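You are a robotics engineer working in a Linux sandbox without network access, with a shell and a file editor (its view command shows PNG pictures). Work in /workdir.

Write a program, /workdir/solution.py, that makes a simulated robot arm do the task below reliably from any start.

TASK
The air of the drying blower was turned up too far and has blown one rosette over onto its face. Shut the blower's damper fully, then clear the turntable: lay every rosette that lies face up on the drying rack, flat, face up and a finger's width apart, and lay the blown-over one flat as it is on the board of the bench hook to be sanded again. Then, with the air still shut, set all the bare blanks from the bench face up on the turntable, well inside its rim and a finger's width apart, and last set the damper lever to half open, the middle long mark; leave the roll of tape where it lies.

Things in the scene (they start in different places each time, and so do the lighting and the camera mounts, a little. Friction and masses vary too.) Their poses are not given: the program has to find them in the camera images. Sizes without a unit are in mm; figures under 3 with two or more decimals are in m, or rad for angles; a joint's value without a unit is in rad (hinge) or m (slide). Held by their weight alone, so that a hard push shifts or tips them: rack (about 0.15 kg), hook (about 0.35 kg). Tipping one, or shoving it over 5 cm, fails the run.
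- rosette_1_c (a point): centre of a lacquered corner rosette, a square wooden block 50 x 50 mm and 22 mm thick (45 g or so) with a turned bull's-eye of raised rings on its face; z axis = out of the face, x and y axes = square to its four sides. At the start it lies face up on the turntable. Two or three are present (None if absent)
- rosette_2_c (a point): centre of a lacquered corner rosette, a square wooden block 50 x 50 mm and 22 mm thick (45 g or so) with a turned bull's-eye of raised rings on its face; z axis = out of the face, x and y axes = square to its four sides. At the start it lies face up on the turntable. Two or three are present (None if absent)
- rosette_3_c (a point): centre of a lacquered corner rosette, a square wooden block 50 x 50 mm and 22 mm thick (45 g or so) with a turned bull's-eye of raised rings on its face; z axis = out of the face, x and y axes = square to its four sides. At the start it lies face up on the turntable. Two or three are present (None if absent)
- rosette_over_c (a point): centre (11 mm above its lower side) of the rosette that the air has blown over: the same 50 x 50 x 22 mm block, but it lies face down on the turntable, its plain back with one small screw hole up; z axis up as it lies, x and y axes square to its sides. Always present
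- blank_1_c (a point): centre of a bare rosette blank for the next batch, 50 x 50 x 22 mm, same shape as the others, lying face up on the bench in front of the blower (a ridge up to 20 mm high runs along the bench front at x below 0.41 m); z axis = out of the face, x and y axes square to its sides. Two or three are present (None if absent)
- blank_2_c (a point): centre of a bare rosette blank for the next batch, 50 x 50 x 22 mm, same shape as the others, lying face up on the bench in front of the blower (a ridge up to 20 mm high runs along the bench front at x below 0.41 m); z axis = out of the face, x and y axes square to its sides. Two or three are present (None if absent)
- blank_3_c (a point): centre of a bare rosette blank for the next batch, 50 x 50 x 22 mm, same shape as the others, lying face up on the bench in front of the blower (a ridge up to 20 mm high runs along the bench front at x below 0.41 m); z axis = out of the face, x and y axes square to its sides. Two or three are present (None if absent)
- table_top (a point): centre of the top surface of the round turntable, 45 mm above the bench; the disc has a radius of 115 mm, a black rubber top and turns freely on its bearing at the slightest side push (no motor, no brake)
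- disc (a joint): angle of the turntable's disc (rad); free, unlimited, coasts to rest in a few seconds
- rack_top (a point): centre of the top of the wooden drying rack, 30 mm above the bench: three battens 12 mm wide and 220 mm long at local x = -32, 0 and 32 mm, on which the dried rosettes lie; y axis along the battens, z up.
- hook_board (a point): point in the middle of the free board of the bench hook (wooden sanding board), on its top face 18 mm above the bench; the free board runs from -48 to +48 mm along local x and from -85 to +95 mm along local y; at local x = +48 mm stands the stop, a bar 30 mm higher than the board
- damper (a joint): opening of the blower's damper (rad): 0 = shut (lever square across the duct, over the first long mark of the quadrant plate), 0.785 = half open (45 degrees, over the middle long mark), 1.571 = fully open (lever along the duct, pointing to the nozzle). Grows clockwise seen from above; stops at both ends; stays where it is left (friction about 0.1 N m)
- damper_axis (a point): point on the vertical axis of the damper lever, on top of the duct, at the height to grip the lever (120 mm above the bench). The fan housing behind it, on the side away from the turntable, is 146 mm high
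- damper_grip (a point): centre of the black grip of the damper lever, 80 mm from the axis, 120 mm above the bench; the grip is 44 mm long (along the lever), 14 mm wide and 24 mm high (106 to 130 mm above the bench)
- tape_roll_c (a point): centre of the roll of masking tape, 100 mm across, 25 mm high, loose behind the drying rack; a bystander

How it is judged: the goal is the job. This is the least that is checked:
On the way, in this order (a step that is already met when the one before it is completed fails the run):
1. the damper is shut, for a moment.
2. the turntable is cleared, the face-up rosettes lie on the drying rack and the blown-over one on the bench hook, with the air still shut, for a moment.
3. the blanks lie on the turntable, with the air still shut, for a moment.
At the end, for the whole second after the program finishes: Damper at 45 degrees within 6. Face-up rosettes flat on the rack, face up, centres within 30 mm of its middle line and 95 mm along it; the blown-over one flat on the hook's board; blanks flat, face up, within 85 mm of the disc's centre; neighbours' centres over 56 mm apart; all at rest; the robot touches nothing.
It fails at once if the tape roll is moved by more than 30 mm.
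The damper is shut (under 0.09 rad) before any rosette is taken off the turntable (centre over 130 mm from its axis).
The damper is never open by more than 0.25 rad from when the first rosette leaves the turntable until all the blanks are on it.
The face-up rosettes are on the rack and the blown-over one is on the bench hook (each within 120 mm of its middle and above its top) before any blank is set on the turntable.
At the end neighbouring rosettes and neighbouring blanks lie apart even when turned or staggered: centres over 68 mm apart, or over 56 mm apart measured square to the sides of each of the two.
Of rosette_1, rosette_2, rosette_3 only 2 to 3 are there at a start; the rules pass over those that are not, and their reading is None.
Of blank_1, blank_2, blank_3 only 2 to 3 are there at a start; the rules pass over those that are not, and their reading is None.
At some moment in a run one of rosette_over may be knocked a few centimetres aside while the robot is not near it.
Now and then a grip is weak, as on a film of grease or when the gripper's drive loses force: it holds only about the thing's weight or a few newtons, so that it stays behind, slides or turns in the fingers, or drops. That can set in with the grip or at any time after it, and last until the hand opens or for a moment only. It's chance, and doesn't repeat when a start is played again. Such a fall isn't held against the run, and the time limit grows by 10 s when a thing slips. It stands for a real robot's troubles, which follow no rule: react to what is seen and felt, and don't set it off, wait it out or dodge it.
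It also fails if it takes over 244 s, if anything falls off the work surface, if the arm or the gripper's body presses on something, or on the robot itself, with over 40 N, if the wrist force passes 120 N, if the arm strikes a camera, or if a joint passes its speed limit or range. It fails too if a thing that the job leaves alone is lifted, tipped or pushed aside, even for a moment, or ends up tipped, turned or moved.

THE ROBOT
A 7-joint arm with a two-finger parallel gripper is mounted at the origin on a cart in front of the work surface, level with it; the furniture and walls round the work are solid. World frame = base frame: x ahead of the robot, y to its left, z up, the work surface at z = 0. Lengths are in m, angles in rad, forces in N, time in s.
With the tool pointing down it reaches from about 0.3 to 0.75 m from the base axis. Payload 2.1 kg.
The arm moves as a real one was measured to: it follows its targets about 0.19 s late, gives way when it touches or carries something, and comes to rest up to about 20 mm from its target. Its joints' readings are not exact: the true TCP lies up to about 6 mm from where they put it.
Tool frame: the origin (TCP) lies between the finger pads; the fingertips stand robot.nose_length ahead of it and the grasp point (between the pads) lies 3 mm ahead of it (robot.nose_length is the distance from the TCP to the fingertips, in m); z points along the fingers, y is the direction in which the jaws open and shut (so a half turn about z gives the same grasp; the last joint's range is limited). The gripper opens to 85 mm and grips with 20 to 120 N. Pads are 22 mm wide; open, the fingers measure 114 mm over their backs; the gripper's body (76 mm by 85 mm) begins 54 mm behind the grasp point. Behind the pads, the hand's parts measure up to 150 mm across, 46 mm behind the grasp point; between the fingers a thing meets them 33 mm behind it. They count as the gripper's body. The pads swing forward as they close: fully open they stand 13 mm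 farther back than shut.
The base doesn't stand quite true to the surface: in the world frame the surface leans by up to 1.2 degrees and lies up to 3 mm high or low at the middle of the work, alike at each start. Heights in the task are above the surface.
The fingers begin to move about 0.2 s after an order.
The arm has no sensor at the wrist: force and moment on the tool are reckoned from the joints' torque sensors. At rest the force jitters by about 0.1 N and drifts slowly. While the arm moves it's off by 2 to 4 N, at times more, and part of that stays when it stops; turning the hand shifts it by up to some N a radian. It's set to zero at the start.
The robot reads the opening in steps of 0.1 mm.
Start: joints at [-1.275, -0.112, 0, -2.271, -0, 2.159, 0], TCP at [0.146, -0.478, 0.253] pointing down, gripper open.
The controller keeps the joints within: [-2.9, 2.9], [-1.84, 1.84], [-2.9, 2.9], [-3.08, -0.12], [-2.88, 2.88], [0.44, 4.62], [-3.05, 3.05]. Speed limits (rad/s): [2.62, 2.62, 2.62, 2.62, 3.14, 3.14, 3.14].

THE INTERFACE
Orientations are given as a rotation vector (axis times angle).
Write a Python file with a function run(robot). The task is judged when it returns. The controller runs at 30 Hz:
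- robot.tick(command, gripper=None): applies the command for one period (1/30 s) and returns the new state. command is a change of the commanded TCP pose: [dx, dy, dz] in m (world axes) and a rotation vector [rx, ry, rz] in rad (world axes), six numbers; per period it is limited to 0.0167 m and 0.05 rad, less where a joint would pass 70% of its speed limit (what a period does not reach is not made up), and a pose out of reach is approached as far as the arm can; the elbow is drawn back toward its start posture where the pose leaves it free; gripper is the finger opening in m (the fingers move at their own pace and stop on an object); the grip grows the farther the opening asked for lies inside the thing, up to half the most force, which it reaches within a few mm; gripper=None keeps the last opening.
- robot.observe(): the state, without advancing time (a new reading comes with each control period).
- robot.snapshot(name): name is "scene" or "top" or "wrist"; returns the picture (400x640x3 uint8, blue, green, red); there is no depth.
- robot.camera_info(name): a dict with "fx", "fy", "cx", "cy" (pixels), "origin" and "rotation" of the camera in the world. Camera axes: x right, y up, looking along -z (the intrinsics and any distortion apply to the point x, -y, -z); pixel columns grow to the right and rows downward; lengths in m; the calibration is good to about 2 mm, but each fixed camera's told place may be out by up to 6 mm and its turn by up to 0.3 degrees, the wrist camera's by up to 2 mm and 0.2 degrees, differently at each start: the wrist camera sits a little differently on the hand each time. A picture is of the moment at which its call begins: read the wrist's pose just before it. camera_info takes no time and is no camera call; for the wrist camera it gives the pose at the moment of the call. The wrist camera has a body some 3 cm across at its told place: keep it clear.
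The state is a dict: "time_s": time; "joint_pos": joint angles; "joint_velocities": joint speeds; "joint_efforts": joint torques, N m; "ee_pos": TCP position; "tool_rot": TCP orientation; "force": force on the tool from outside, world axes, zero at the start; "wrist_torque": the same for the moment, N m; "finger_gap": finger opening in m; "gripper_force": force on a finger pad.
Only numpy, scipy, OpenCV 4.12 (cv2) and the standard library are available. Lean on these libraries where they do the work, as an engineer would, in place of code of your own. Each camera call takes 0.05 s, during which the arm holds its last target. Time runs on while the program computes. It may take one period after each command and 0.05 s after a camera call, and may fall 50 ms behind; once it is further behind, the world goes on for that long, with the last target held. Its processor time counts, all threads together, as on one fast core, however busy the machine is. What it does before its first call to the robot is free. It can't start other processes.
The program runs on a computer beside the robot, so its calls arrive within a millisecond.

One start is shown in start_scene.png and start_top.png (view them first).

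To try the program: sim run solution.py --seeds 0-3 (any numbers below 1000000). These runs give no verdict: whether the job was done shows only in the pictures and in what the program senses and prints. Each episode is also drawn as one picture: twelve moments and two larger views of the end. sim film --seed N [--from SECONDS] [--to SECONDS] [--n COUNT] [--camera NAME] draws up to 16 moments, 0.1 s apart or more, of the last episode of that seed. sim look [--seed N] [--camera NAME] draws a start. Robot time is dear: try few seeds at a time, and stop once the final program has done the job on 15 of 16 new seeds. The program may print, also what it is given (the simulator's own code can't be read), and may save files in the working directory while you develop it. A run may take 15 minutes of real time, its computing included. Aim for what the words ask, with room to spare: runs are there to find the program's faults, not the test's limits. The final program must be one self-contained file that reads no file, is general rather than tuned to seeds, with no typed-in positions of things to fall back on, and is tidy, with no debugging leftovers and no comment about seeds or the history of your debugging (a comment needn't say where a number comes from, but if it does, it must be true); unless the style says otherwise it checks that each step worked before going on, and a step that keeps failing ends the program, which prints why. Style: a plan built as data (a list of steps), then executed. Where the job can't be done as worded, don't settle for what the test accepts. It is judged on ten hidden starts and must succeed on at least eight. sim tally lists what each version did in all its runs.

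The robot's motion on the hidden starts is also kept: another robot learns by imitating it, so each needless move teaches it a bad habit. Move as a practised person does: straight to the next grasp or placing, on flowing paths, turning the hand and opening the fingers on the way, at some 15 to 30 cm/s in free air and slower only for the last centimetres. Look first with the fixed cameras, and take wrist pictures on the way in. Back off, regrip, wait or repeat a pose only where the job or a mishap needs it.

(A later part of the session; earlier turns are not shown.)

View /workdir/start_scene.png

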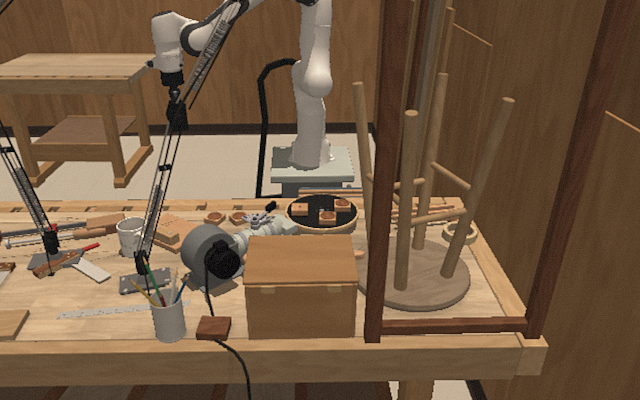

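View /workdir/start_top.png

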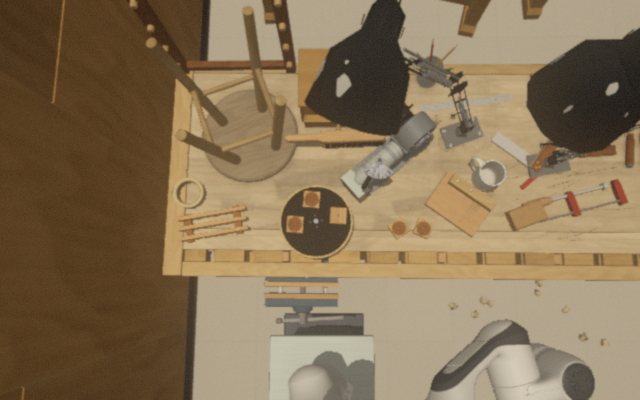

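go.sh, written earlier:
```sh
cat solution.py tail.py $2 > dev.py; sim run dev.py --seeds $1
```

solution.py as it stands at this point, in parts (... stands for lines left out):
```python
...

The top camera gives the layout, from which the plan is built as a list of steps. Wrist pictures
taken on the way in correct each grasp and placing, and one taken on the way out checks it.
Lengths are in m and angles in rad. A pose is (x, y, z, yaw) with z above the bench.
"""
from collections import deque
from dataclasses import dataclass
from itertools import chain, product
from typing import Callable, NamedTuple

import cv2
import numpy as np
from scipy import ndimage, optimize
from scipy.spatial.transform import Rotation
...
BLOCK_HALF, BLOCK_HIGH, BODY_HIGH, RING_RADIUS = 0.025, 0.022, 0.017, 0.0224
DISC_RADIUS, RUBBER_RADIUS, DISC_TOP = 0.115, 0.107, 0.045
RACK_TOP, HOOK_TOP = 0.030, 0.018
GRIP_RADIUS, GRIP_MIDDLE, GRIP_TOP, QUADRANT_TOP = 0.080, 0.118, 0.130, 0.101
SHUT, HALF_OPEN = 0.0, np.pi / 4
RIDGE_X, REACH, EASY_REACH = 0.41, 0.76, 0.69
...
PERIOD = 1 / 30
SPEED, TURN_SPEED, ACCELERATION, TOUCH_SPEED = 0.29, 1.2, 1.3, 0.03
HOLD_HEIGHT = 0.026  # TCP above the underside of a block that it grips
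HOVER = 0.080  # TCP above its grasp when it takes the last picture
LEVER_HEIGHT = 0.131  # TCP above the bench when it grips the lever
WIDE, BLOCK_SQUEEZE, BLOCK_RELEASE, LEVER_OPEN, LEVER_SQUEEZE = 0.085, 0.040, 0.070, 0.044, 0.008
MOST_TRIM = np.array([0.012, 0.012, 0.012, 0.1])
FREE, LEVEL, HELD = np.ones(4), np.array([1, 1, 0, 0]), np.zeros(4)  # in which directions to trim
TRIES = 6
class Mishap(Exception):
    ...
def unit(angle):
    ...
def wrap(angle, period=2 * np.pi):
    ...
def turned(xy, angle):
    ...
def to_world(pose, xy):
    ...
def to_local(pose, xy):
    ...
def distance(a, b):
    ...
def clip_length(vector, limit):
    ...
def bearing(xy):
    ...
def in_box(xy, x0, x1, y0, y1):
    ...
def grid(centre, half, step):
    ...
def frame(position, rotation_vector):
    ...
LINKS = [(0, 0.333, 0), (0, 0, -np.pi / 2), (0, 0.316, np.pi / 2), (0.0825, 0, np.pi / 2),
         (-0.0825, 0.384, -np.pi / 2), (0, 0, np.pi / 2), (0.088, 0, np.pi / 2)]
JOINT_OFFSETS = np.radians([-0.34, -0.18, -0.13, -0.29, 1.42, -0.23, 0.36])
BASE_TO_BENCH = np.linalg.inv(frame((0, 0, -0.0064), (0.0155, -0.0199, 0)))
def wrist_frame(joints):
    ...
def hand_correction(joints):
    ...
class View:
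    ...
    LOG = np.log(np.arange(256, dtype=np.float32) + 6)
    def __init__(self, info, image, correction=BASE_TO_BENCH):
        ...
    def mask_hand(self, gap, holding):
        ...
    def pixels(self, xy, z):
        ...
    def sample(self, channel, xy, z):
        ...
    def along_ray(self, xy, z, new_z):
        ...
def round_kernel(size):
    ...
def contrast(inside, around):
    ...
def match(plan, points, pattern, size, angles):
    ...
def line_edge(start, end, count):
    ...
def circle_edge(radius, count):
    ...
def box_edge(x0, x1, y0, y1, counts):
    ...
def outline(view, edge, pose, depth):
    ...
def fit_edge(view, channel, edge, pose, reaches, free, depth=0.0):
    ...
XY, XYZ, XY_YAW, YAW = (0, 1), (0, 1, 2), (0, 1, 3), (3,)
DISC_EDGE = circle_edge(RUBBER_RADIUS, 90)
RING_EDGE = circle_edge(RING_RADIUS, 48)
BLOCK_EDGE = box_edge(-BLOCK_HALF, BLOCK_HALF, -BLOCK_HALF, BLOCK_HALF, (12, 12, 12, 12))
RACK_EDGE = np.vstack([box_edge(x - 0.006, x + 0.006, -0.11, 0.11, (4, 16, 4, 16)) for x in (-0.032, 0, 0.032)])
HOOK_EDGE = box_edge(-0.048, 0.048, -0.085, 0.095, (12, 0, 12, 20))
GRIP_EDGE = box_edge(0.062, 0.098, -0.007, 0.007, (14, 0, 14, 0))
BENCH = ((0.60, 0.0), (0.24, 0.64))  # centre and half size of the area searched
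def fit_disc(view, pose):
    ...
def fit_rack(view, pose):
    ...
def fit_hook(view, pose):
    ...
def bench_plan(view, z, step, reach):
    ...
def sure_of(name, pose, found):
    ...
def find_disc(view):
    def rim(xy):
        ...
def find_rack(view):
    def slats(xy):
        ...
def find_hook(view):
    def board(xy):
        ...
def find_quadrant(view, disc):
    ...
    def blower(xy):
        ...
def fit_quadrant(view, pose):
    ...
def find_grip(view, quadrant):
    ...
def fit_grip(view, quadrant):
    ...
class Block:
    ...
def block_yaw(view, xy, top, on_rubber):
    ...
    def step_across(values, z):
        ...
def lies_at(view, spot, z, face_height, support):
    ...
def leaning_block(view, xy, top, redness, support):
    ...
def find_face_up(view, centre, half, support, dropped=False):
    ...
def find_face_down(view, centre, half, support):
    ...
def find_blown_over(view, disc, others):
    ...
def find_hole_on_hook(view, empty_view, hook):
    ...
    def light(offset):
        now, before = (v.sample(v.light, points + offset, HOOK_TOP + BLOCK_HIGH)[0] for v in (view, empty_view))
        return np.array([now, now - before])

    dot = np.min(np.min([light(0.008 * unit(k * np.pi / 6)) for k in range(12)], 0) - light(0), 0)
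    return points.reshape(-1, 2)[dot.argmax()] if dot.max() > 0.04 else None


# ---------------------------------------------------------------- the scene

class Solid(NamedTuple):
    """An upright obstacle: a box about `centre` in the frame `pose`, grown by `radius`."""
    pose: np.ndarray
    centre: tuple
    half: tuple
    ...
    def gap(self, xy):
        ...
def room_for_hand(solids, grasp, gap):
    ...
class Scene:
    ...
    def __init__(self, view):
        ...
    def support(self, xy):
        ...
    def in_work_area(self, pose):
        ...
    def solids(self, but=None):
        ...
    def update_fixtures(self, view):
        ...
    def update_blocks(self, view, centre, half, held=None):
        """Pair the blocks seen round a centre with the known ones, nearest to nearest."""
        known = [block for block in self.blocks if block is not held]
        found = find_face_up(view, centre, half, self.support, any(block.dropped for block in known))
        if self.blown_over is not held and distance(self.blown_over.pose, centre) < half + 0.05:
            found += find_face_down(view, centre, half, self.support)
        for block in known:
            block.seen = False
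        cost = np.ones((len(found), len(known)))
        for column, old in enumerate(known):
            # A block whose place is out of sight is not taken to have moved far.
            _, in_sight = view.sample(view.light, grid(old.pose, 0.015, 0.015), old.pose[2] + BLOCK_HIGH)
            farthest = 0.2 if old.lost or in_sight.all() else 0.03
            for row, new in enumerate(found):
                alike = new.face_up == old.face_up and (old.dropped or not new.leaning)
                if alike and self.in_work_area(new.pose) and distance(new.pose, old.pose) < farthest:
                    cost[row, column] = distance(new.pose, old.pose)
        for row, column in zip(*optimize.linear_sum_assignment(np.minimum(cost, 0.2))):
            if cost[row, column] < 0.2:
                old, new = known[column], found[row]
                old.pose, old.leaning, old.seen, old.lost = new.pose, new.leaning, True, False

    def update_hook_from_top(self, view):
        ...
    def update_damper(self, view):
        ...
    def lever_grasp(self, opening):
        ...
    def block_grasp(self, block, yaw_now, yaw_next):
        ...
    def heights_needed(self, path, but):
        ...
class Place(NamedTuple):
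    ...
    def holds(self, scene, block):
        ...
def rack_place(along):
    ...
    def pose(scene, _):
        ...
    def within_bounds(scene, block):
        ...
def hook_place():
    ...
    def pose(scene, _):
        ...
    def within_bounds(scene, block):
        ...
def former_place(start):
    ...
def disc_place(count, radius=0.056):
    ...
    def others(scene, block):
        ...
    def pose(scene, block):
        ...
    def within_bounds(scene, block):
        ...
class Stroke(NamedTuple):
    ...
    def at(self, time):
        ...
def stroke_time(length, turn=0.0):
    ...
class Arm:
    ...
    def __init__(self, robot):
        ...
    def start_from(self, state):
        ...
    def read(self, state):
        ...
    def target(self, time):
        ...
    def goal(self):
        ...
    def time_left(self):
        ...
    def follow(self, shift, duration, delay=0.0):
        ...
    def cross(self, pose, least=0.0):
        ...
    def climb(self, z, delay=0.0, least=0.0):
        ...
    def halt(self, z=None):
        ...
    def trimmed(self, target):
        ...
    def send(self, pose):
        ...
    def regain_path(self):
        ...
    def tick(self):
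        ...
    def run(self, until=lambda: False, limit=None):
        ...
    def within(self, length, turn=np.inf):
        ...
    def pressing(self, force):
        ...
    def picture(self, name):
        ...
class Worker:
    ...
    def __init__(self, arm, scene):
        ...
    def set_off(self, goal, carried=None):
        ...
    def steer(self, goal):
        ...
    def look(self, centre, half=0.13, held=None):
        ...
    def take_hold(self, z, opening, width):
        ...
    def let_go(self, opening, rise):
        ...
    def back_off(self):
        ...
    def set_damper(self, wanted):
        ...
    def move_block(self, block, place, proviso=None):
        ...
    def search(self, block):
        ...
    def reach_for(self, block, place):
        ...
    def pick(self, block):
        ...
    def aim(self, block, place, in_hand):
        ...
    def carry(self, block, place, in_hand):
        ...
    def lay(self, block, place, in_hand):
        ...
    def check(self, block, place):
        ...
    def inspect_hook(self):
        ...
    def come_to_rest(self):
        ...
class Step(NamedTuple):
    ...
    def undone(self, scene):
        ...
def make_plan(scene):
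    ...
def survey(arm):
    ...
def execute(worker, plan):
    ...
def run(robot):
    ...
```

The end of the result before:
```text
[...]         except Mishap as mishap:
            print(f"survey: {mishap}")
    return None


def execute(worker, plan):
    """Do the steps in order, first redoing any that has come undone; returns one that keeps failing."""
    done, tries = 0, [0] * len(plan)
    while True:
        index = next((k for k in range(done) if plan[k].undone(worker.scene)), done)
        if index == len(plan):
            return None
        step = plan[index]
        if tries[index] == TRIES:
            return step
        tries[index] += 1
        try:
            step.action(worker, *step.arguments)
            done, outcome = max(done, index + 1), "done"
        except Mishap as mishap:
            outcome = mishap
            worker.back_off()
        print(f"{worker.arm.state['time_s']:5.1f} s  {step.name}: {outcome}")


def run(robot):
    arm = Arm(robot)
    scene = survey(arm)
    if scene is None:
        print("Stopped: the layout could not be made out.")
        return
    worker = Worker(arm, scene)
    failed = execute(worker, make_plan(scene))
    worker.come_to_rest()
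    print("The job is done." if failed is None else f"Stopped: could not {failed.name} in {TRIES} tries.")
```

```bash
cd /workdir && grep -n "chain" solution.py; python3 - <<'E'
s=open('solution.py').read()
s=s.replace("from itertools import chain, product","from itertools import product")
old="""            farthest = 0.2 if old.lost or in_sight.all() else 0.03
"""
new="""            searched = in_sight.all() and np.abs(old.pose[:2] - centre[:2]).max() < half - 0.03
            farthest = 0.2 if old.lost or searched else 0.03
"""
assert old in s
s=s.replace(old,new)
open('solution.py','w').write(s)
import ast,re
t=ast.parse(s)
names=set()
for n in ast.walk(t):
    if isinstance(n,(ast.FunctionDef,ast.ClassDef)): names.add(n.name)
    if isinstance(n,ast.Name): names.add(n.id)
    if isinstance(n,ast.alias): names.add(n.name)
print([n for n in names if len(re.findall(r'\b'+n+r'\b',s))==1])
E
cat tail.py; cat go.sh; sim run solution.py --seeds 200-203
```

```text
9:from itertools import chain, product
['Exception', 'numpy']

_run=run
def run(robot):
    import pickle,time,traceback
    log=[];shots=[];ref={}
    class P:
        nose_length=robot.nose_length
        def observe(s): return robot.observe()
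        def camera_info(s,n): return robot.camera_info(n)
        def snapshot(s,n):
            st=robot.observe();ci=robot.camera_info(n);im=robot.snapshot(n);shots.append((n,st,ci,im,ref['a'].holding));return im
        def tick(s,c,g=None):
            a=ref['a']
            if 'HOOK' in globals(): g=HOOK(a,g)
            st=robot.tick(c,g);log.append((a.past[-1],a.pose,a.trim.copy(),st,g));return st
    i0=Arm.__init__
    def init(self,r): ref['a']=self; i0(self,r)
    Arm.__init__=init
    s0=Scene.__init__
    def sinit(self,v): ref['s']=self; s0(self,v)
    Scene.__init__=sinit
    try: _run(P())
    except BaseException: print(traceback.format_exc()); pickle.dump((log,shots),open(f'd/run_{time.time():.2f}.pkl','wb')); raise
    Arm.__init__=i0; Scene.__init__=s0
    sc=ref['s']
    try:
        f=lambda a:np.round(1000*np.asarray(a)).astype(int).tolist()
        print('rack',[f(to_local(sc.rack,b.pose[:2])) for b in sc.rosettes],'hook',f(to_local(sc.hook,sc.blown_over.pose[:2])),'disc',[f(to_local(sc.disc,b.pose[:2])) for b in sc.blanks],'damper',round(np.degrees(sc.opening),1))
    except Exception: pass
    P().snapshot('top')
    fn=f'd/run_{time.time():.2f}.pkl'; pickle.dump((log,shots),open(fn,'wb')); print(fn)
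cat solution.py tail.py $2 > dev.py; sim run dev.py --seeds $1
seed 200: ran (46.97 s, 0.37 s of it while the program computed)
  peaks (forces smoothed over 0.04 s; joint_speed as a share of its limit): {'wrist_N': 9.76, 'joint_speed': 0.41}
  printed:
      6.7 s  shut the damper: done
     12.9 s  lay rosette 1 on the rack: done
     20.1 s  lay rosette 2 on the rack: done
     27.8 s  lay the blown-over rosette on the bench hook: done
     34.7 s  set blank 1 on the turntable: done
     34.8 s  inspect the bench hook: done
     40.6 s  set blank 2 on the turntable: done
     40.7 s  inspect the bench hook: done
     45.4 s  set the damper half open: done
     45.6 s  come to rest: done
     45.6 s  inspect the bench hook: done
    The job is done.
seed 201: ran (52.11 s, 0.38 s of it while the program computed)
  peaks (forces smoothed over 0.04 s; joint_speed as a share of its limit): {'wrist_N': 9.08, 'joint_speed': 0.44}
  printed:
      7.3 s  shut the damper: done
     13.5 s  lay rosette 1 on the rack: done
     20.5 s  lay rosette 2 on the rack: done
     27.2 s  lay the blown-over rosette on the bench hook: done
     34.0 s  set blank 1 on the turntable: done
     34.0 s  inspect the bench hook: done
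     40.5 s  set blank 2 on the turntable: done
     40.5 s  inspect the bench hook: done
     45.7 s  set blank 3 on the turntable: done
     45.7 s  inspect the bench hook: done
     50.5 s  set the damper half open: done
     50.8 s  come to rest: done
     50.8 s  inspect the bench hook: done
    The job is done.
seed 202: ran (58.44 s, 0.36 s of it while the program computed)
  peaks (forces smoothed over 0.04 s; joint_speed as a share of its limit): {'wrist_N': 11.26, 'joint_speed': 0.41}
  printed:
      7.0 s  shut the damper: done
     14.3 s  lay rosette 1 on the rack: done
     20.6 s  lay rosette 2 on the rack: done
     27.9 s  lay the blown-over rosette on the bench hook: done
     34.7 s  set blank 1 on the turntable: done
     34.7 s  inspect the bench hook: done
     37.1 s  lay the blown-over rosette on the bench hook: done
     43.3 s  set blank 2 on the turntable: done
     43.4 s  inspect the bench hook: done
     48.6 s  set blank 3 on the turntable: done
     48.7 s  inspect the bench hook: done
     50.6 s  lay the blown-over rosette on the bench hook: done
     55.4 s  set the damper half open: done
     55.7 s  come to rest: done
     55.7 s  inspect the bench hook: done
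     56.6 s  lay the blown-over rosette on the bench hook: done
    The job is done.
seed 203: ran (53.11 s, 0.34 s of it while the program computed)
  peaks (forces smoothed over 0.04 s; joint_speed as a share of its limit): {'wrist_N': 8.71, 'joint_speed': 0.51}
  printed:
      7.1 s  shut the damper: done
     13.5 s  lay rosette 1 on the rack: done
     20.9 s  lay rosette 2 on the rack: done
     28.1 s  lay the blown-over rosette on the bench hook: done
     34.8 s  set blank 1 on the turntable: done
     34.8 s  inspect the bench hook: done
     40.9 s  set blank 2 on the turntable: done
     41.0 s  inspect the bench hook: done
     46.4 s  set blank 3 on the turntable: done
     46.5 s  inspect the bench hook: done
     51.5 s  set the damper half open: done
     51.8 s  come to rest: done
     51.8 s  inspect the bench hook: done
    The job is done.
seed 200 drawn, picture: /workdir/pics/film_31_200.png
seed 201 drawn, picture: /workdir/pics/film_31_201.png
seed 202 drawn, picture: /workdir/pics/film_31_202.png
seed 203 drawn, picture: /workdir/pics/film_31_203.png
4 run
```

View /workdir/pics/film_31_202.png

```bash
cd /workdir && sh go.sh 202
```

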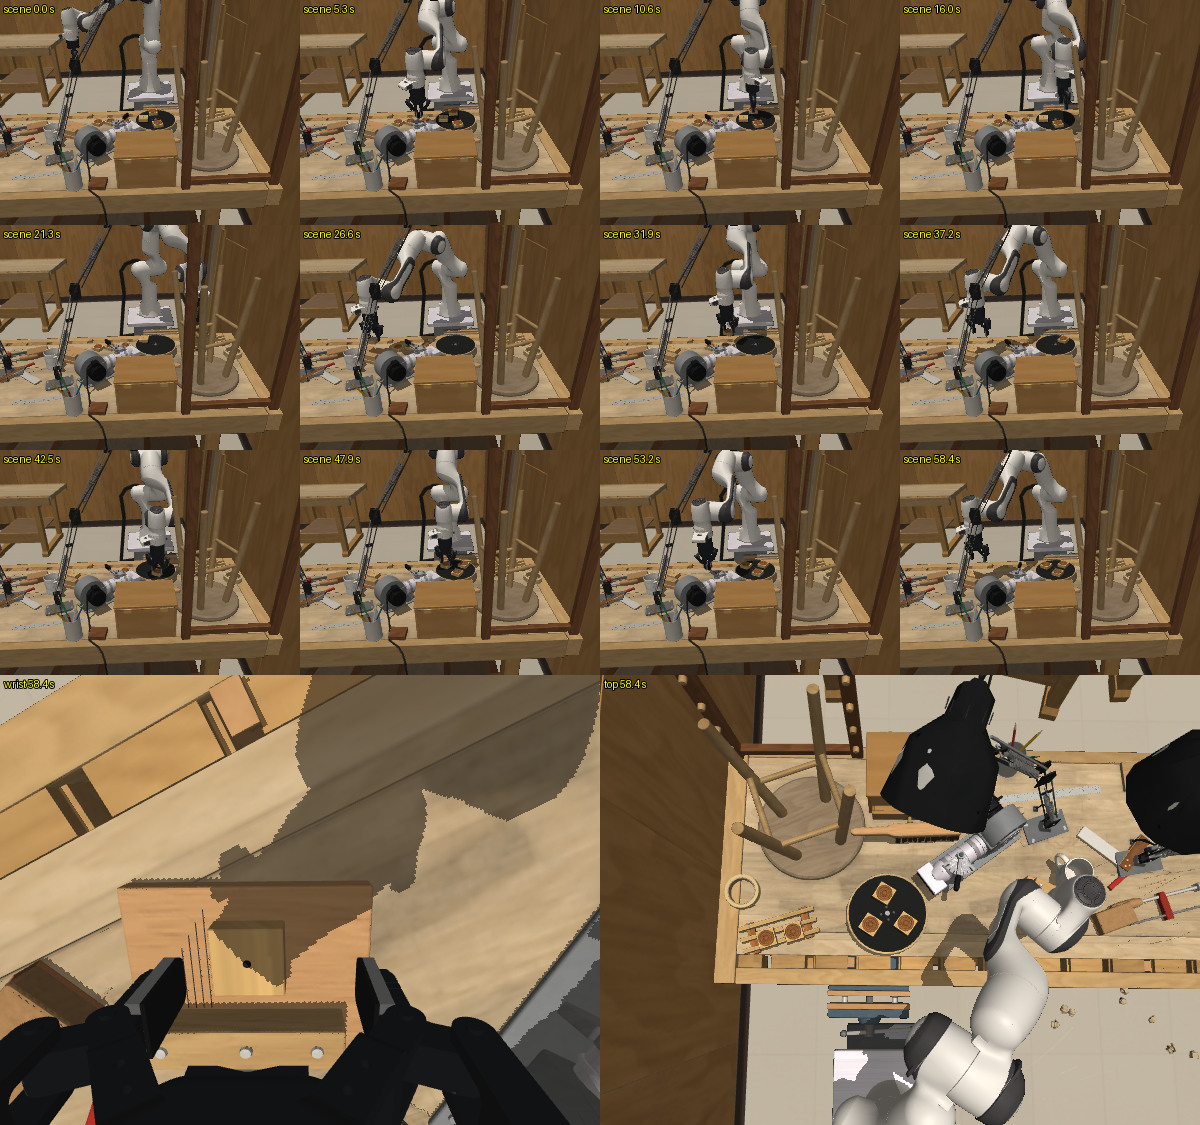

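```text
seed 202: ran (56.48 s, 0.3 s of it while the program computed)
  peaks (forces smoothed over 0.04 s; joint_speed as a share of its limit): {'wrist_N': 10.39, 'joint_speed': 0.41}
  printed:
      6.9 s  shut the damper: done
     13.8 s  lay rosette 1 on the rack: done
     20.1 s  lay rosette 2 on the rack: done
     27.5 s  lay the blown-over rosette on the bench hook: done
     34.3 s  set blank 1 on the turntable: done
     34.4 s  inspect the bench hook: done
     36.7 s  lay the blown-over rosette on the bench hook: done
     42.2 s  set blank 2 on the turntable: done
     42.3 s  inspect the bench hook: done
     47.7 s  set blank 3 on the turntable: done
     47.8 s  inspect the bench hook: done
     50.0 s  lay the blown-over rosette on the bench hook: done
     54.8 s  set the damper half open: done
     55.0 s  come to rest: done
     55.0 s  inspect the bench hook: done
    The job is done.
    rack [[-13, 37], [-16, -39]] hook [-1, 8] disc [[-23, -48], [58, 6], [-31, 48]] damper 45.0
    d/run_1799227000.03.pkl
seed 202 drawn, picture: /workdir/pics/film_32_202.png
1 run
```

```bash
cd /workdir && cat > hk.py <<'E'
import pickle,sys,numpy as np,cv2
from solution import *
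rows=[]
for fn in sys.argv[1:]:
    log,shots=pickle.load(open(fn,'rb'))
    tops=[s for s in shots if s[0]=='top']
    v0=View(tops[0][2],tops[0][3]); hook=find_hook(v0)
    row=[]
    for s in tops[:7]:
        v=View(s[2],s[3]); h,found=fit_hook(v,hook)
        points = to_world(h, grid((-0.005, 0.005), (0.036, 0.078), 0.0015))
        def light(offset):
            now, before = (w.sample(w.light, points + offset, HOOK_TOP + BLOCK_HIGH)[0] for w in (v, v0))
            return np.array([now, now - before])
        dot = np.min(np.min([light(0.008 * unit(k * np.pi / 6)) for k in range(12)], 0) - light(0), 0)
        u,w=v.pixels(hook[None,:2],0.02); u=int(u[0]);w=int(w[0])
        c=cv2.resize(s[3][w-35:w+35,u-35:u+35],None,fx=4,fy=4,interpolation=cv2.INTER_NEAREST)
        cv2.putText(c,f"{s[1]['time_s']:.0f} f{found:.2f} d{dot.max():.3f}",(2,14),0,0.5,(255,0,0),2)
        row.append(c)
    row+=[np.zeros_like(row[0])]*(7-len(row))
    rows.append(np.hstack(row))
cv2.imwrite('m.png',np.vstack(rows))
E
python3 hk.py d/run_1799227000.03.pkl; ls d/run_*|wc -l
```

View /workdir/m.png

```text
23
```

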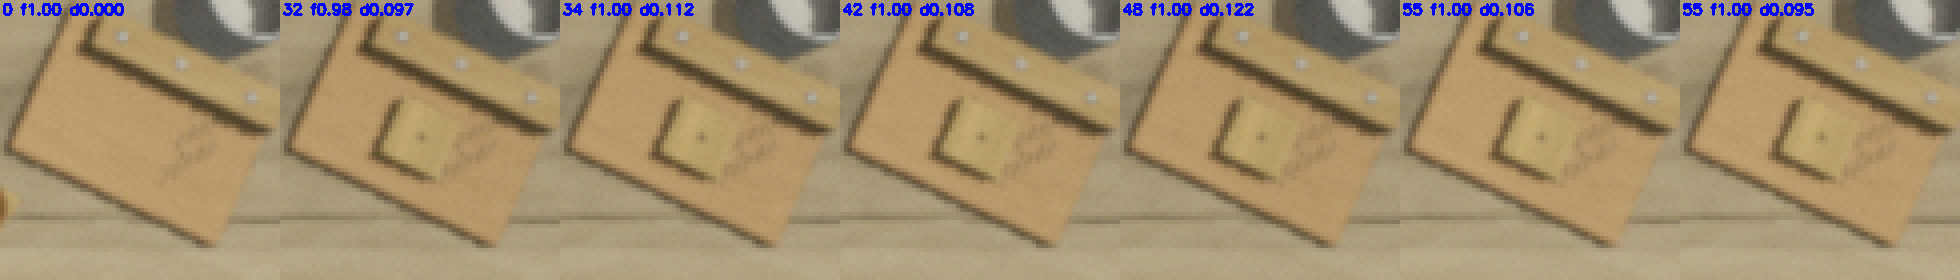

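```bash
cd /workdir && cat > hk2.py <<'E'
import pickle,sys,glob,numpy as np,cv2
from solution import *
for fn in sorted(glob.glob('d/run_*.pkl')):
    log,shots=pickle.load(open(fn,'rb'))
    tops=[s for s in shots if s[0]=='top']
    if len(tops)<3: continue
    v0=View(tops[0][2],tops[0][3]); hook=find_hook(v0)
    out=[]
    for s in tops[1:]:
        v=View(s[2],s[3]); h,found=fit_hook(v,hook)
        if found<0.4: out.append('hid'); continue
        p=find_hole_on_hook(v,v0,h)
        out.append(None if p is None else tuple(np.round(1000*to_local(h,p)).astype(int).tolist()))
    print(fn[-11:],out)
E
python3 hk2.py
```

```text
4653.74.pkl [None, None]
4698.50.pkl [(-1, 9), (-1, 9), (-1, 8), (-2, 8)]
4720.45.pkl [(21, -10), (21, -10), (21, -10), (21, -10)]
4761.82.pkl [(-7, 5), (-7, 5), 'hid', 'hid']
5011.60.pkl [None, None]
5038.45.pkl [None, None]
5042.97.pkl [None, None]
5678.31.pkl [(12, 24), (23, 43), (23, 41), (23, 43)]
5709.44.pkl [None, (-1, 7), (-1, 7), (-1, 7)]
5732.71.pkl [None, (1, 8), (2, 7), (1, 7)]
5774.30.pkl [(2, 7), (2, 7), (2, 7), (-27, -10)]
5864.29.pkl [None, None]
5903.99.pkl [(-1, 9), (-1, 9), (-1, 9), (-1, 9)]
5945.94.pkl [None, (4, 5), (4, 5), (4, 7)]
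6331.20.pkl [(-4, 9), (-4, 11), (-4, 9), (-4, 11), (-4, 9)]
6344.40.pkl [(21, 4), (21, 4), (21, 4), (21, 4), (21, 5)]
6359.56.pkl [(-2, 8), (-1, 8), (7, -28), (7, -28), (7, -28)]
6369.06.pkl [None, (1, 5), (1, 5), (1, 5), (1, 5), (1, 5)]
6618.36.pkl [(19, 5), (18, 4), (18, 4), (19, 5), (18, 7), (19, 5)]
7000.03.pkl [(-1, 8), (-27, 34), (-1, 8), (-27, 34), (-1, 8), (-1, 8)]
```

```bash
cd /workdir && cat > hk3.py <<'E'
import pickle,sys,glob,numpy as np,cv2
from solution import *
for fn in sorted(glob.glob('d/run_*.pkl')):
    log,shots=pickle.load(open(fn,'rb'))
    tops=[s for s in shots if s[0]=='top']
    if len(tops)<3: continue
    v0=View(tops[0][2],tops[0][3]); hook=find_hook(v0)
    print(fn[-11:])
    for s in tops[1:]:
        v=View(s[2],s[3]); h,found=fit_hook(v,hook)
        if found<0.4: continue
        points = to_world(h, grid((-0.005, 0.005), (0.036, 0.078), 0.0015))
        def light(offset):
            now, before = (w.sample(w.light, points + offset, HOOK_TOP + BLOCK_HIGH)[0] for w in (v, v0))
            return np.array([now, now - before])
        ring=np.array([light(0.008 * unit(k * np.pi / 12)) for k in range(24)])
        dot=np.min(ring.min(0)-light(0),0); sp=np.ptp(ring[:,0],axis=0)
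        pk=(dot==ndimage.maximum_filter(dot,7))&(dot>0.025)
        print('   ',[(*np.round(1000*to_local(h,p)).astype(int).tolist(),round(float(a),3),round(float(b),2)) for p,a,b in zip(points[pk],dot[pk],sp[pk])])
E
python3 hk3.py
```

```text
4653.74.pkl
    []
    []
4698.50.pkl
    [(-1, 9, 0.093, 0.05)]
    [(-1, 9, 0.087, 0.05)]
    [(-1, 8, 0.083, 0.05)]
    [(-1, 9, 0.08, 0.05)]
4720.45.pkl
    [(-8, -13, 0.026, 0.27), (21, -10, 0.113, 0.04)]
    [(-8, -13, 0.027, 0.27), (19, -10, 0.108, 0.03)]
    [(-8, -13, 0.025, 0.26), (21, -10, 0.109, 0.05)]
    [(-8, -13, 0.028, 0.26), (21, -10, 0.101, 0.05)]
4761.82.pkl
    [(-35, -9, 0.045, 0.31), (-35, 23, 0.062, 0.33), (-7, 5, 0.114, 0.04)]
    [(-36, 24, 0.052, 0.32), (-35, -9, 0.032, 0.3), (-7, 5, 0.108, 0.05)]
5011.60.pkl
    []
    []
5038.45.pkl
    []
    []
5042.97.pkl
    []
    []
5678.31.pkl
    [(-19, 4, 0.031, 0.31), (-19, 20, 0.03, 0.33), (-19, 38, 0.038, 0.33), (10, -2, 0.037, 0.19), (12, 24, 0.076, 0.04), (18, 52, 0.026, 0.13)]
    [(-8, 62, 0.026, 0.33), (-7, 31, 0.05, 0.36), (23, 43, 0.083, 0.03)]
    [(-8, 32, 0.039, 0.33), (23, 41, 0.079, 0.04)]
    [(-7, 31, 0.04, 0.35), (23, 43, 0.081, 0.04)]
5709.44.pkl
    []
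    [(-32, -1, 0.042, 0.3), (-32, 24, 0.051, 0.29), (-1, 7, 0.095, 0.04)]
    [(-32, 2, 0.052, 0.29), (-32, 24, 0.051, 0.3), (-1, 7, 0.093, 0.04)]
    [(-32, -1, 0.054, 0.3), (-32, 24, 0.05, 0.3), (-1, 7, 0.093, 0.04)]
5732.71.pkl
    []
    [(-29, 29, 0.031, 0.36), (-27, 13, 0.029, 0.41), (-7, 35, 0.041, 0.33), (1, 8, 0.105, 0.04)]
    [(-8, 34, 0.068, 0.35), (2, 7, 0.096, 0.03)]
    [(-26, 7, 0.029, 0.43), (-8, 34, 0.047, 0.36), (1, 7, 0.098, 0.03)]
5774.30.pkl
    [(-27, 26, 0.03, 0.33), (-26, -9, 0.049, 0.3), (2, 7, 0.091, 0.04)]
    [(-26, -9, 0.048, 0.31), (2, 7, 0.094, 0.03)]
    [(-26, -9, 0.05, 0.3), (2, 7, 0.091, 0.04)]
    [(-27, -9, 0.052, 0.28), (-27, 24, 0.025, 0.33), (2, 7, 0.093, 0.04)]
5864.29.pkl
    []
    []
5903.99.pkl
    [(-31, 9, 0.026, 0.37), (-29, 24, 0.072, 0.39), (-1, 9, 0.094, 0.03)]
    [(-29, 7, 0.026, 0.43), (-29, 24, 0.047, 0.39), (-1, 9, 0.087, 0.03)]
    [(-29, 7, 0.027, 0.44), (-29, 24, 0.049, 0.39), (-1, 9, 0.094, 0.03)]
    [(-29, 7, 0.027, 0.42), (-29, 24, 0.062, 0.37), (-1, 9, 0.097, 0.03)]
5945.94.pkl
    []
    [(-26, 17, 0.032, 0.35), (2, 34, 0.038, 0.2), (4, 5, 0.071, 0.08)]
    [(-26, 17, 0.055, 0.34), (4, 5, 0.079, 0.07), (4, 34, 0.027, 0.19)]
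    [(-26, 15, 0.044, 0.32), (2, 34, 0.033, 0.2), (4, 7, 0.073, 0.07)]
6331.20.pkl
    [(-31, 13, 0.041, 0.31), (-31, 27, 0.035, 0.27), (-4, 9, 0.109, 0.05)]
    [(-31, 13, 0.044, 0.29), (-31, 27, 0.029, 0.27), (-4, 11, 0.121, 0.06)]
    [(-31, -2, 0.025, 0.29), (-31, 13, 0.059, 0.28), (-31, 29, 0.032, 0.24), (-4, 9, 0.112, 0.04)]
    [(-31, 13, 0.075, 0.29), (-31, 27, 0.03, 0.28), (-4, 11, 0.11, 0.06)]
    [(-31, 13, 0.05, 0.29), (-31, 27, 0.036, 0.26), (-4, 9, 0.112, 0.04)]
6344.40.pkl
    [(-8, 15, 0.025, 0.3), (-7, -12, 0.048, 0.3), (21, 4, 0.133, 0.04)]
    [(-8, -14, 0.039, 0.26), (21, 4, 0.12, 0.05)]
    [(-8, 9, 0.031, 0.33), (-8, 15, 0.031, 0.3), (-7, -12, 0.048, 0.3), (21, 4, 0.122, 0.05)]
    [(-35, -22, 0.029, 0.04), (-7, -12, 0.039, 0.3), (21, 4, 0.114, 0.05)]
    [(-8, 15, 0.027, 0.3), (-7, -12, 0.031, 0.31), (21, 5, 0.121, 0.03)]
6359.56.pkl
    [(-2, 8, 0.122, 0.04), (30, 9, 0.027, 0.27)]
    [(-1, 8, 0.111, 0.05)]
    [(7, -28, 0.131, 0.06), (7, -1, 0.051, 0.29)]
    [(7, -28, 0.126, 0.05), (10, 1, 0.057, 0.29)]
    [(7, -28, 0.115, 0.05), (7, -1, 0.063, 0.32)]
6369.06.pkl
    []
    [(-29, 5, 0.026, 0.43), (-29, 26, 0.038, 0.38), (1, 5, 0.087, 0.07)]
    [(-29, 5, 0.065, 0.42), (-29, 26, 0.044, 0.38), (1, 5, 0.078, 0.07)]
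    [(-29, 5, 0.051, 0.42), (-29, 22, 0.041, 0.41), (1, 5, 0.091, 0.06)]
    [(-29, 5, 0.038, 0.41), (-29, 22, 0.034, 0.41), (1, 5, 0.08, 0.06)]
    [(-29, 5, 0.064, 0.4), (-29, 26, 0.036, 0.38), (1, 5, 0.083, 0.06)]
6618.36.pkl
    [(-9, 5, 0.054, 0.25), (-4, -22, 0.059, 0.29), (16, -23, 0.036, 0.29), (19, 5, 0.096, 0.06), (30, -22, 0.026, 0.33)]
    [(-9, 5, 0.05, 0.26), (-4, -22, 0.046, 0.29), (18, 4, 0.096, 0.05), (30, -22, 0.038, 0.32)]
    [(-9, 5, 0.049, 0.25), (-4, -22, 0.061, 0.28), (14, -23, 0.032, 0.31), (18, 4, 0.099, 0.06)]
    [(-9, 5, 0.051, 0.25), (-4, -22, 0.054, 0.29), (14, -23, 0.03, 0.31), (19, 5, 0.098, 0.05)]
    [(-4, -22, 0.041, 0.28), (16, -22, 0.038, 0.31), (18, 7, 0.103, 0.37), (30, -22, 0.035, 0.31)]
    [(-11, 27, 0.035, 0.14), (-4, -23, 0.043, 0.27), (16, -22, 0.042, 0.31), (19, 5, 0.129, 0.35), (30, -22, 0.031, 0.33)]
7000.03.pkl
    [(-29, 8, 0.067, 0.37), (-27, 34, 0.064, 0.4), (-1, 8, 0.097, 0.05), (10, 36, 0.042, 0.41)]
    [(-29, 8, 0.09, 0.38), (-27, 34, 0.093, 0.38), (-1, 8, 0.097, 0.06), (7, 38, 0.049, 0.33)]
    [(-29, 8, 0.079, 0.37), (-27, 34, 0.071, 0.39), (-1, 8, 0.108, 0.05), (5, 38, 0.058, 0.35)]
    [(-29, 8, 0.084, 0.38), (-27, 34, 0.084, 0.39), (-1, 8, 0.107, 0.05), (5, 38, 0.052, 0.35)]
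    [(-29, 8, 0.066, 0.38), (-27, 34, 0.073, 0.38), (-1, 8, 0.106, 0.05), (7, 38, 0.054, 0.34)]
    [(-29, 8, 0.067, 0.39), (-27, 34, 0.089, 0.37), (-1, 8, 0.095, 0.05), (5, 38, 0.057, 0.35)]
```

```bash
cd /workdir && python3 - <<'E'
s=open('solution.py').read()
old=s[s.index("    dot = np.min(np.min([light(0.008"):s.index("# ---------------------------------------------------------------- the scene")]
new='''    ring = np.array([light(0.008 * unit(k * np.pi / 12)) for k in range(24)])
    dot = np.min(ring.min(0) - light(0), 0)
    # The block's shaded sides hold dark dots too, but only the hole has an even surround.
    score = np.where(dot > 0.04, dot - 0.3 * np.ptp(ring[:, 0], axis=0), -np.inf)
    return points.reshape(-1, 2)[score.argmax()] if dot.max() > 0.04 else None


'''
s=s.replace(old,new)
open('solution.py','w').write(s)
E
python3 hk2.py; sim run solution.py --seeds 204-207
```

```text
4653.74.pkl [None, None]
4698.50.pkl [(-1, 9), (-1, 8), (1, 8), (-1, 8)]
4720.45.pkl [(19, -10), (19, -10), (21, -10), (19, -10)]
4761.82.pkl [(-7, 5), (-7, 5), 'hid', 'hid']
5011.60.pkl [None, None]
5038.45.pkl [None, None]
5042.97.pkl [None, None]
5678.31.pkl [(12, 24), (23, 43), (23, 41), (23, 43)]
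5709.44.pkl [None, (-1, 7), (-1, 7), (-1, 7)]
5732.71.pkl [None, (1, 7), (1, 7), (1, 7)]
5774.30.pkl [(2, 7), (2, 7), (2, 7), (2, 7)]
5864.29.pkl [None, None]
5903.99.pkl [(-1, 9), (-1, 9), (-1, 9), (-1, 9)]
5945.94.pkl [None, (4, 5), (4, 5), (4, 7)]
6331.20.pkl [(-4, 9), (-4, 11), (-4, 9), (-4, 9), (-4, 9)]
6344.40.pkl [(21, 4), (21, 5), (21, 4), (21, 5), (21, 5)]
6359.56.pkl [(-2, 8), (-2, 9), (7, -28), (7, -28), (7, -28)]
6369.06.pkl [None, (1, 5), (1, 5), (1, 5), (1, 5), (1, 5)]
6618.36.pkl [(19, 5), (18, 4), (18, 4), (19, 5), (18, 8), (18, 8)]
7000.03.pkl [(-1, 8), (-1, 7), (-1, 8), (-1, 8), (-1, 8), (-1, 8)]
seed 204: ran (59.63 s, 0.42 s of it while the program computed)
  peaks (forces smoothed over 0.04 s; joint_speed as a share of its limit): {'wrist_N': 9.35, 'joint_speed': 0.48}
  printed:
      6.9 s  shut the damper: done
     13.5 s  lay rosette 1 on the rack: done
     20.3 s  lay rosette 2 on the rack: done
     26.7 s  lay rosette 3 on the rack: done
     33.9 s  lay the blown-over rosette on the bench hook: done
     40.6 s  set blank 1 on the turntable: done
     40.6 s  inspect the bench hook: done
     46.8 s  set blank 2 on the turntable: done
     46.8 s  inspect the bench hook: done
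     51.6 s  set the damper half open: done
     51.9 s  come to rest: done
     51.9 s  inspect the bench hook: done
     57.9 s  lay the blown-over rosette on the bench hook: done
    The job is done.
seed 205: ran (66.24 s, 0.34 s of it while the program computed)
  peaks (forces smoothed over 0.04 s; joint_speed as a share of its limit): {'wrist_N': 10.18, 'joint_speed': 0.51}
  printed:
      6.8 s  shut the damper: done
     13.6 s  lay rosette 1 on the rack: done
     19.9 s  lay rosette 2 on the rack: done
     26.6 s  lay rosette 3 on the rack: done
     33.0 s  lay the blown-over rosette on the bench hook: done
     39.7 s  set blank 1 on the turntable: done
     39.8 s  inspect the bench hook: done
     46.8 s  set blank 2 on the turntable: done
     46.9 s  inspect the bench hook: done
     53.1 s  lay the blown-over rosette on the bench hook: done
     59.7 s  set blank 3 on the turntable: done
     59.8 s  inspect the bench hook: done
     64.6 s  set the damper half open: done
     64.9 s  come to rest: done
     64.9 s  inspect the bench hook: done
    The job is done.
seed 206: ran (51.87 s, 0.3 s of it while the program computed)
  peaks (forces smoothed over 0.04 s; joint_speed as a share of its limit): {'wrist_N': 17.24, 'joint_speed': 0.52}
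  printed:
      7.0 s  shut the damper: done
     13.4 s  lay rosette 1 on the rack: done
     20.4 s  lay rosette 2 on the rack: done
     27.1 s  lay the blown-over rosette on the bench hook: done
     33.1 s  set blank 1 on the turntable: done
     33.2 s  inspect the bench hook: done
     39.9 s  set blank 2 on the turntable: done
     40.0 s  inspect the bench hook: done
     45.2 s  set blank 3 on the turntable: done
     45.3 s  inspect the bench hook: done
     50.3 s  set the damper half open: done
     50.5 s  come to rest: done
     50.5 s  inspect the bench hook: done
    The job is done.
seed 207: ran (46.88 s, 0.36 s of it while the program computed)
  peaks (forces smoothed over 0.04 s; joint_speed as a share of its limit): {'wrist_N': 10.17, 'joint_speed': 0.47}
  printed:
      7.1 s  shut the damper: done
     13.3 s  lay rosette 1 on the rack: done
     19.3 s  lay rosette 2 on the rack: done
     27.4 s  lay the blown-over rosette on the bench hook: done
     34.2 s  set blank 1 on the turntable: done
     34.3 s  inspect the bench hook: done
     40.2 s  set blank 2 on the turntable: done
     40.2 s  inspect the bench hook: done
     45.3 s  set the damper half open: done
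     45.5 s  come to rest: done
     45.5 s  inspect the bench hook: done
    The job is done.
seed 204 drawn, picture: /workdir/pics/film_36_204.png
seed 205 drawn, picture: /workdir/pics/film_36_205.png
seed 206 drawn, picture: /workdir/pics/film_36_206.png
seed 207 drawn, picture: /workdir/pics/film_36_207.png
4 run
```

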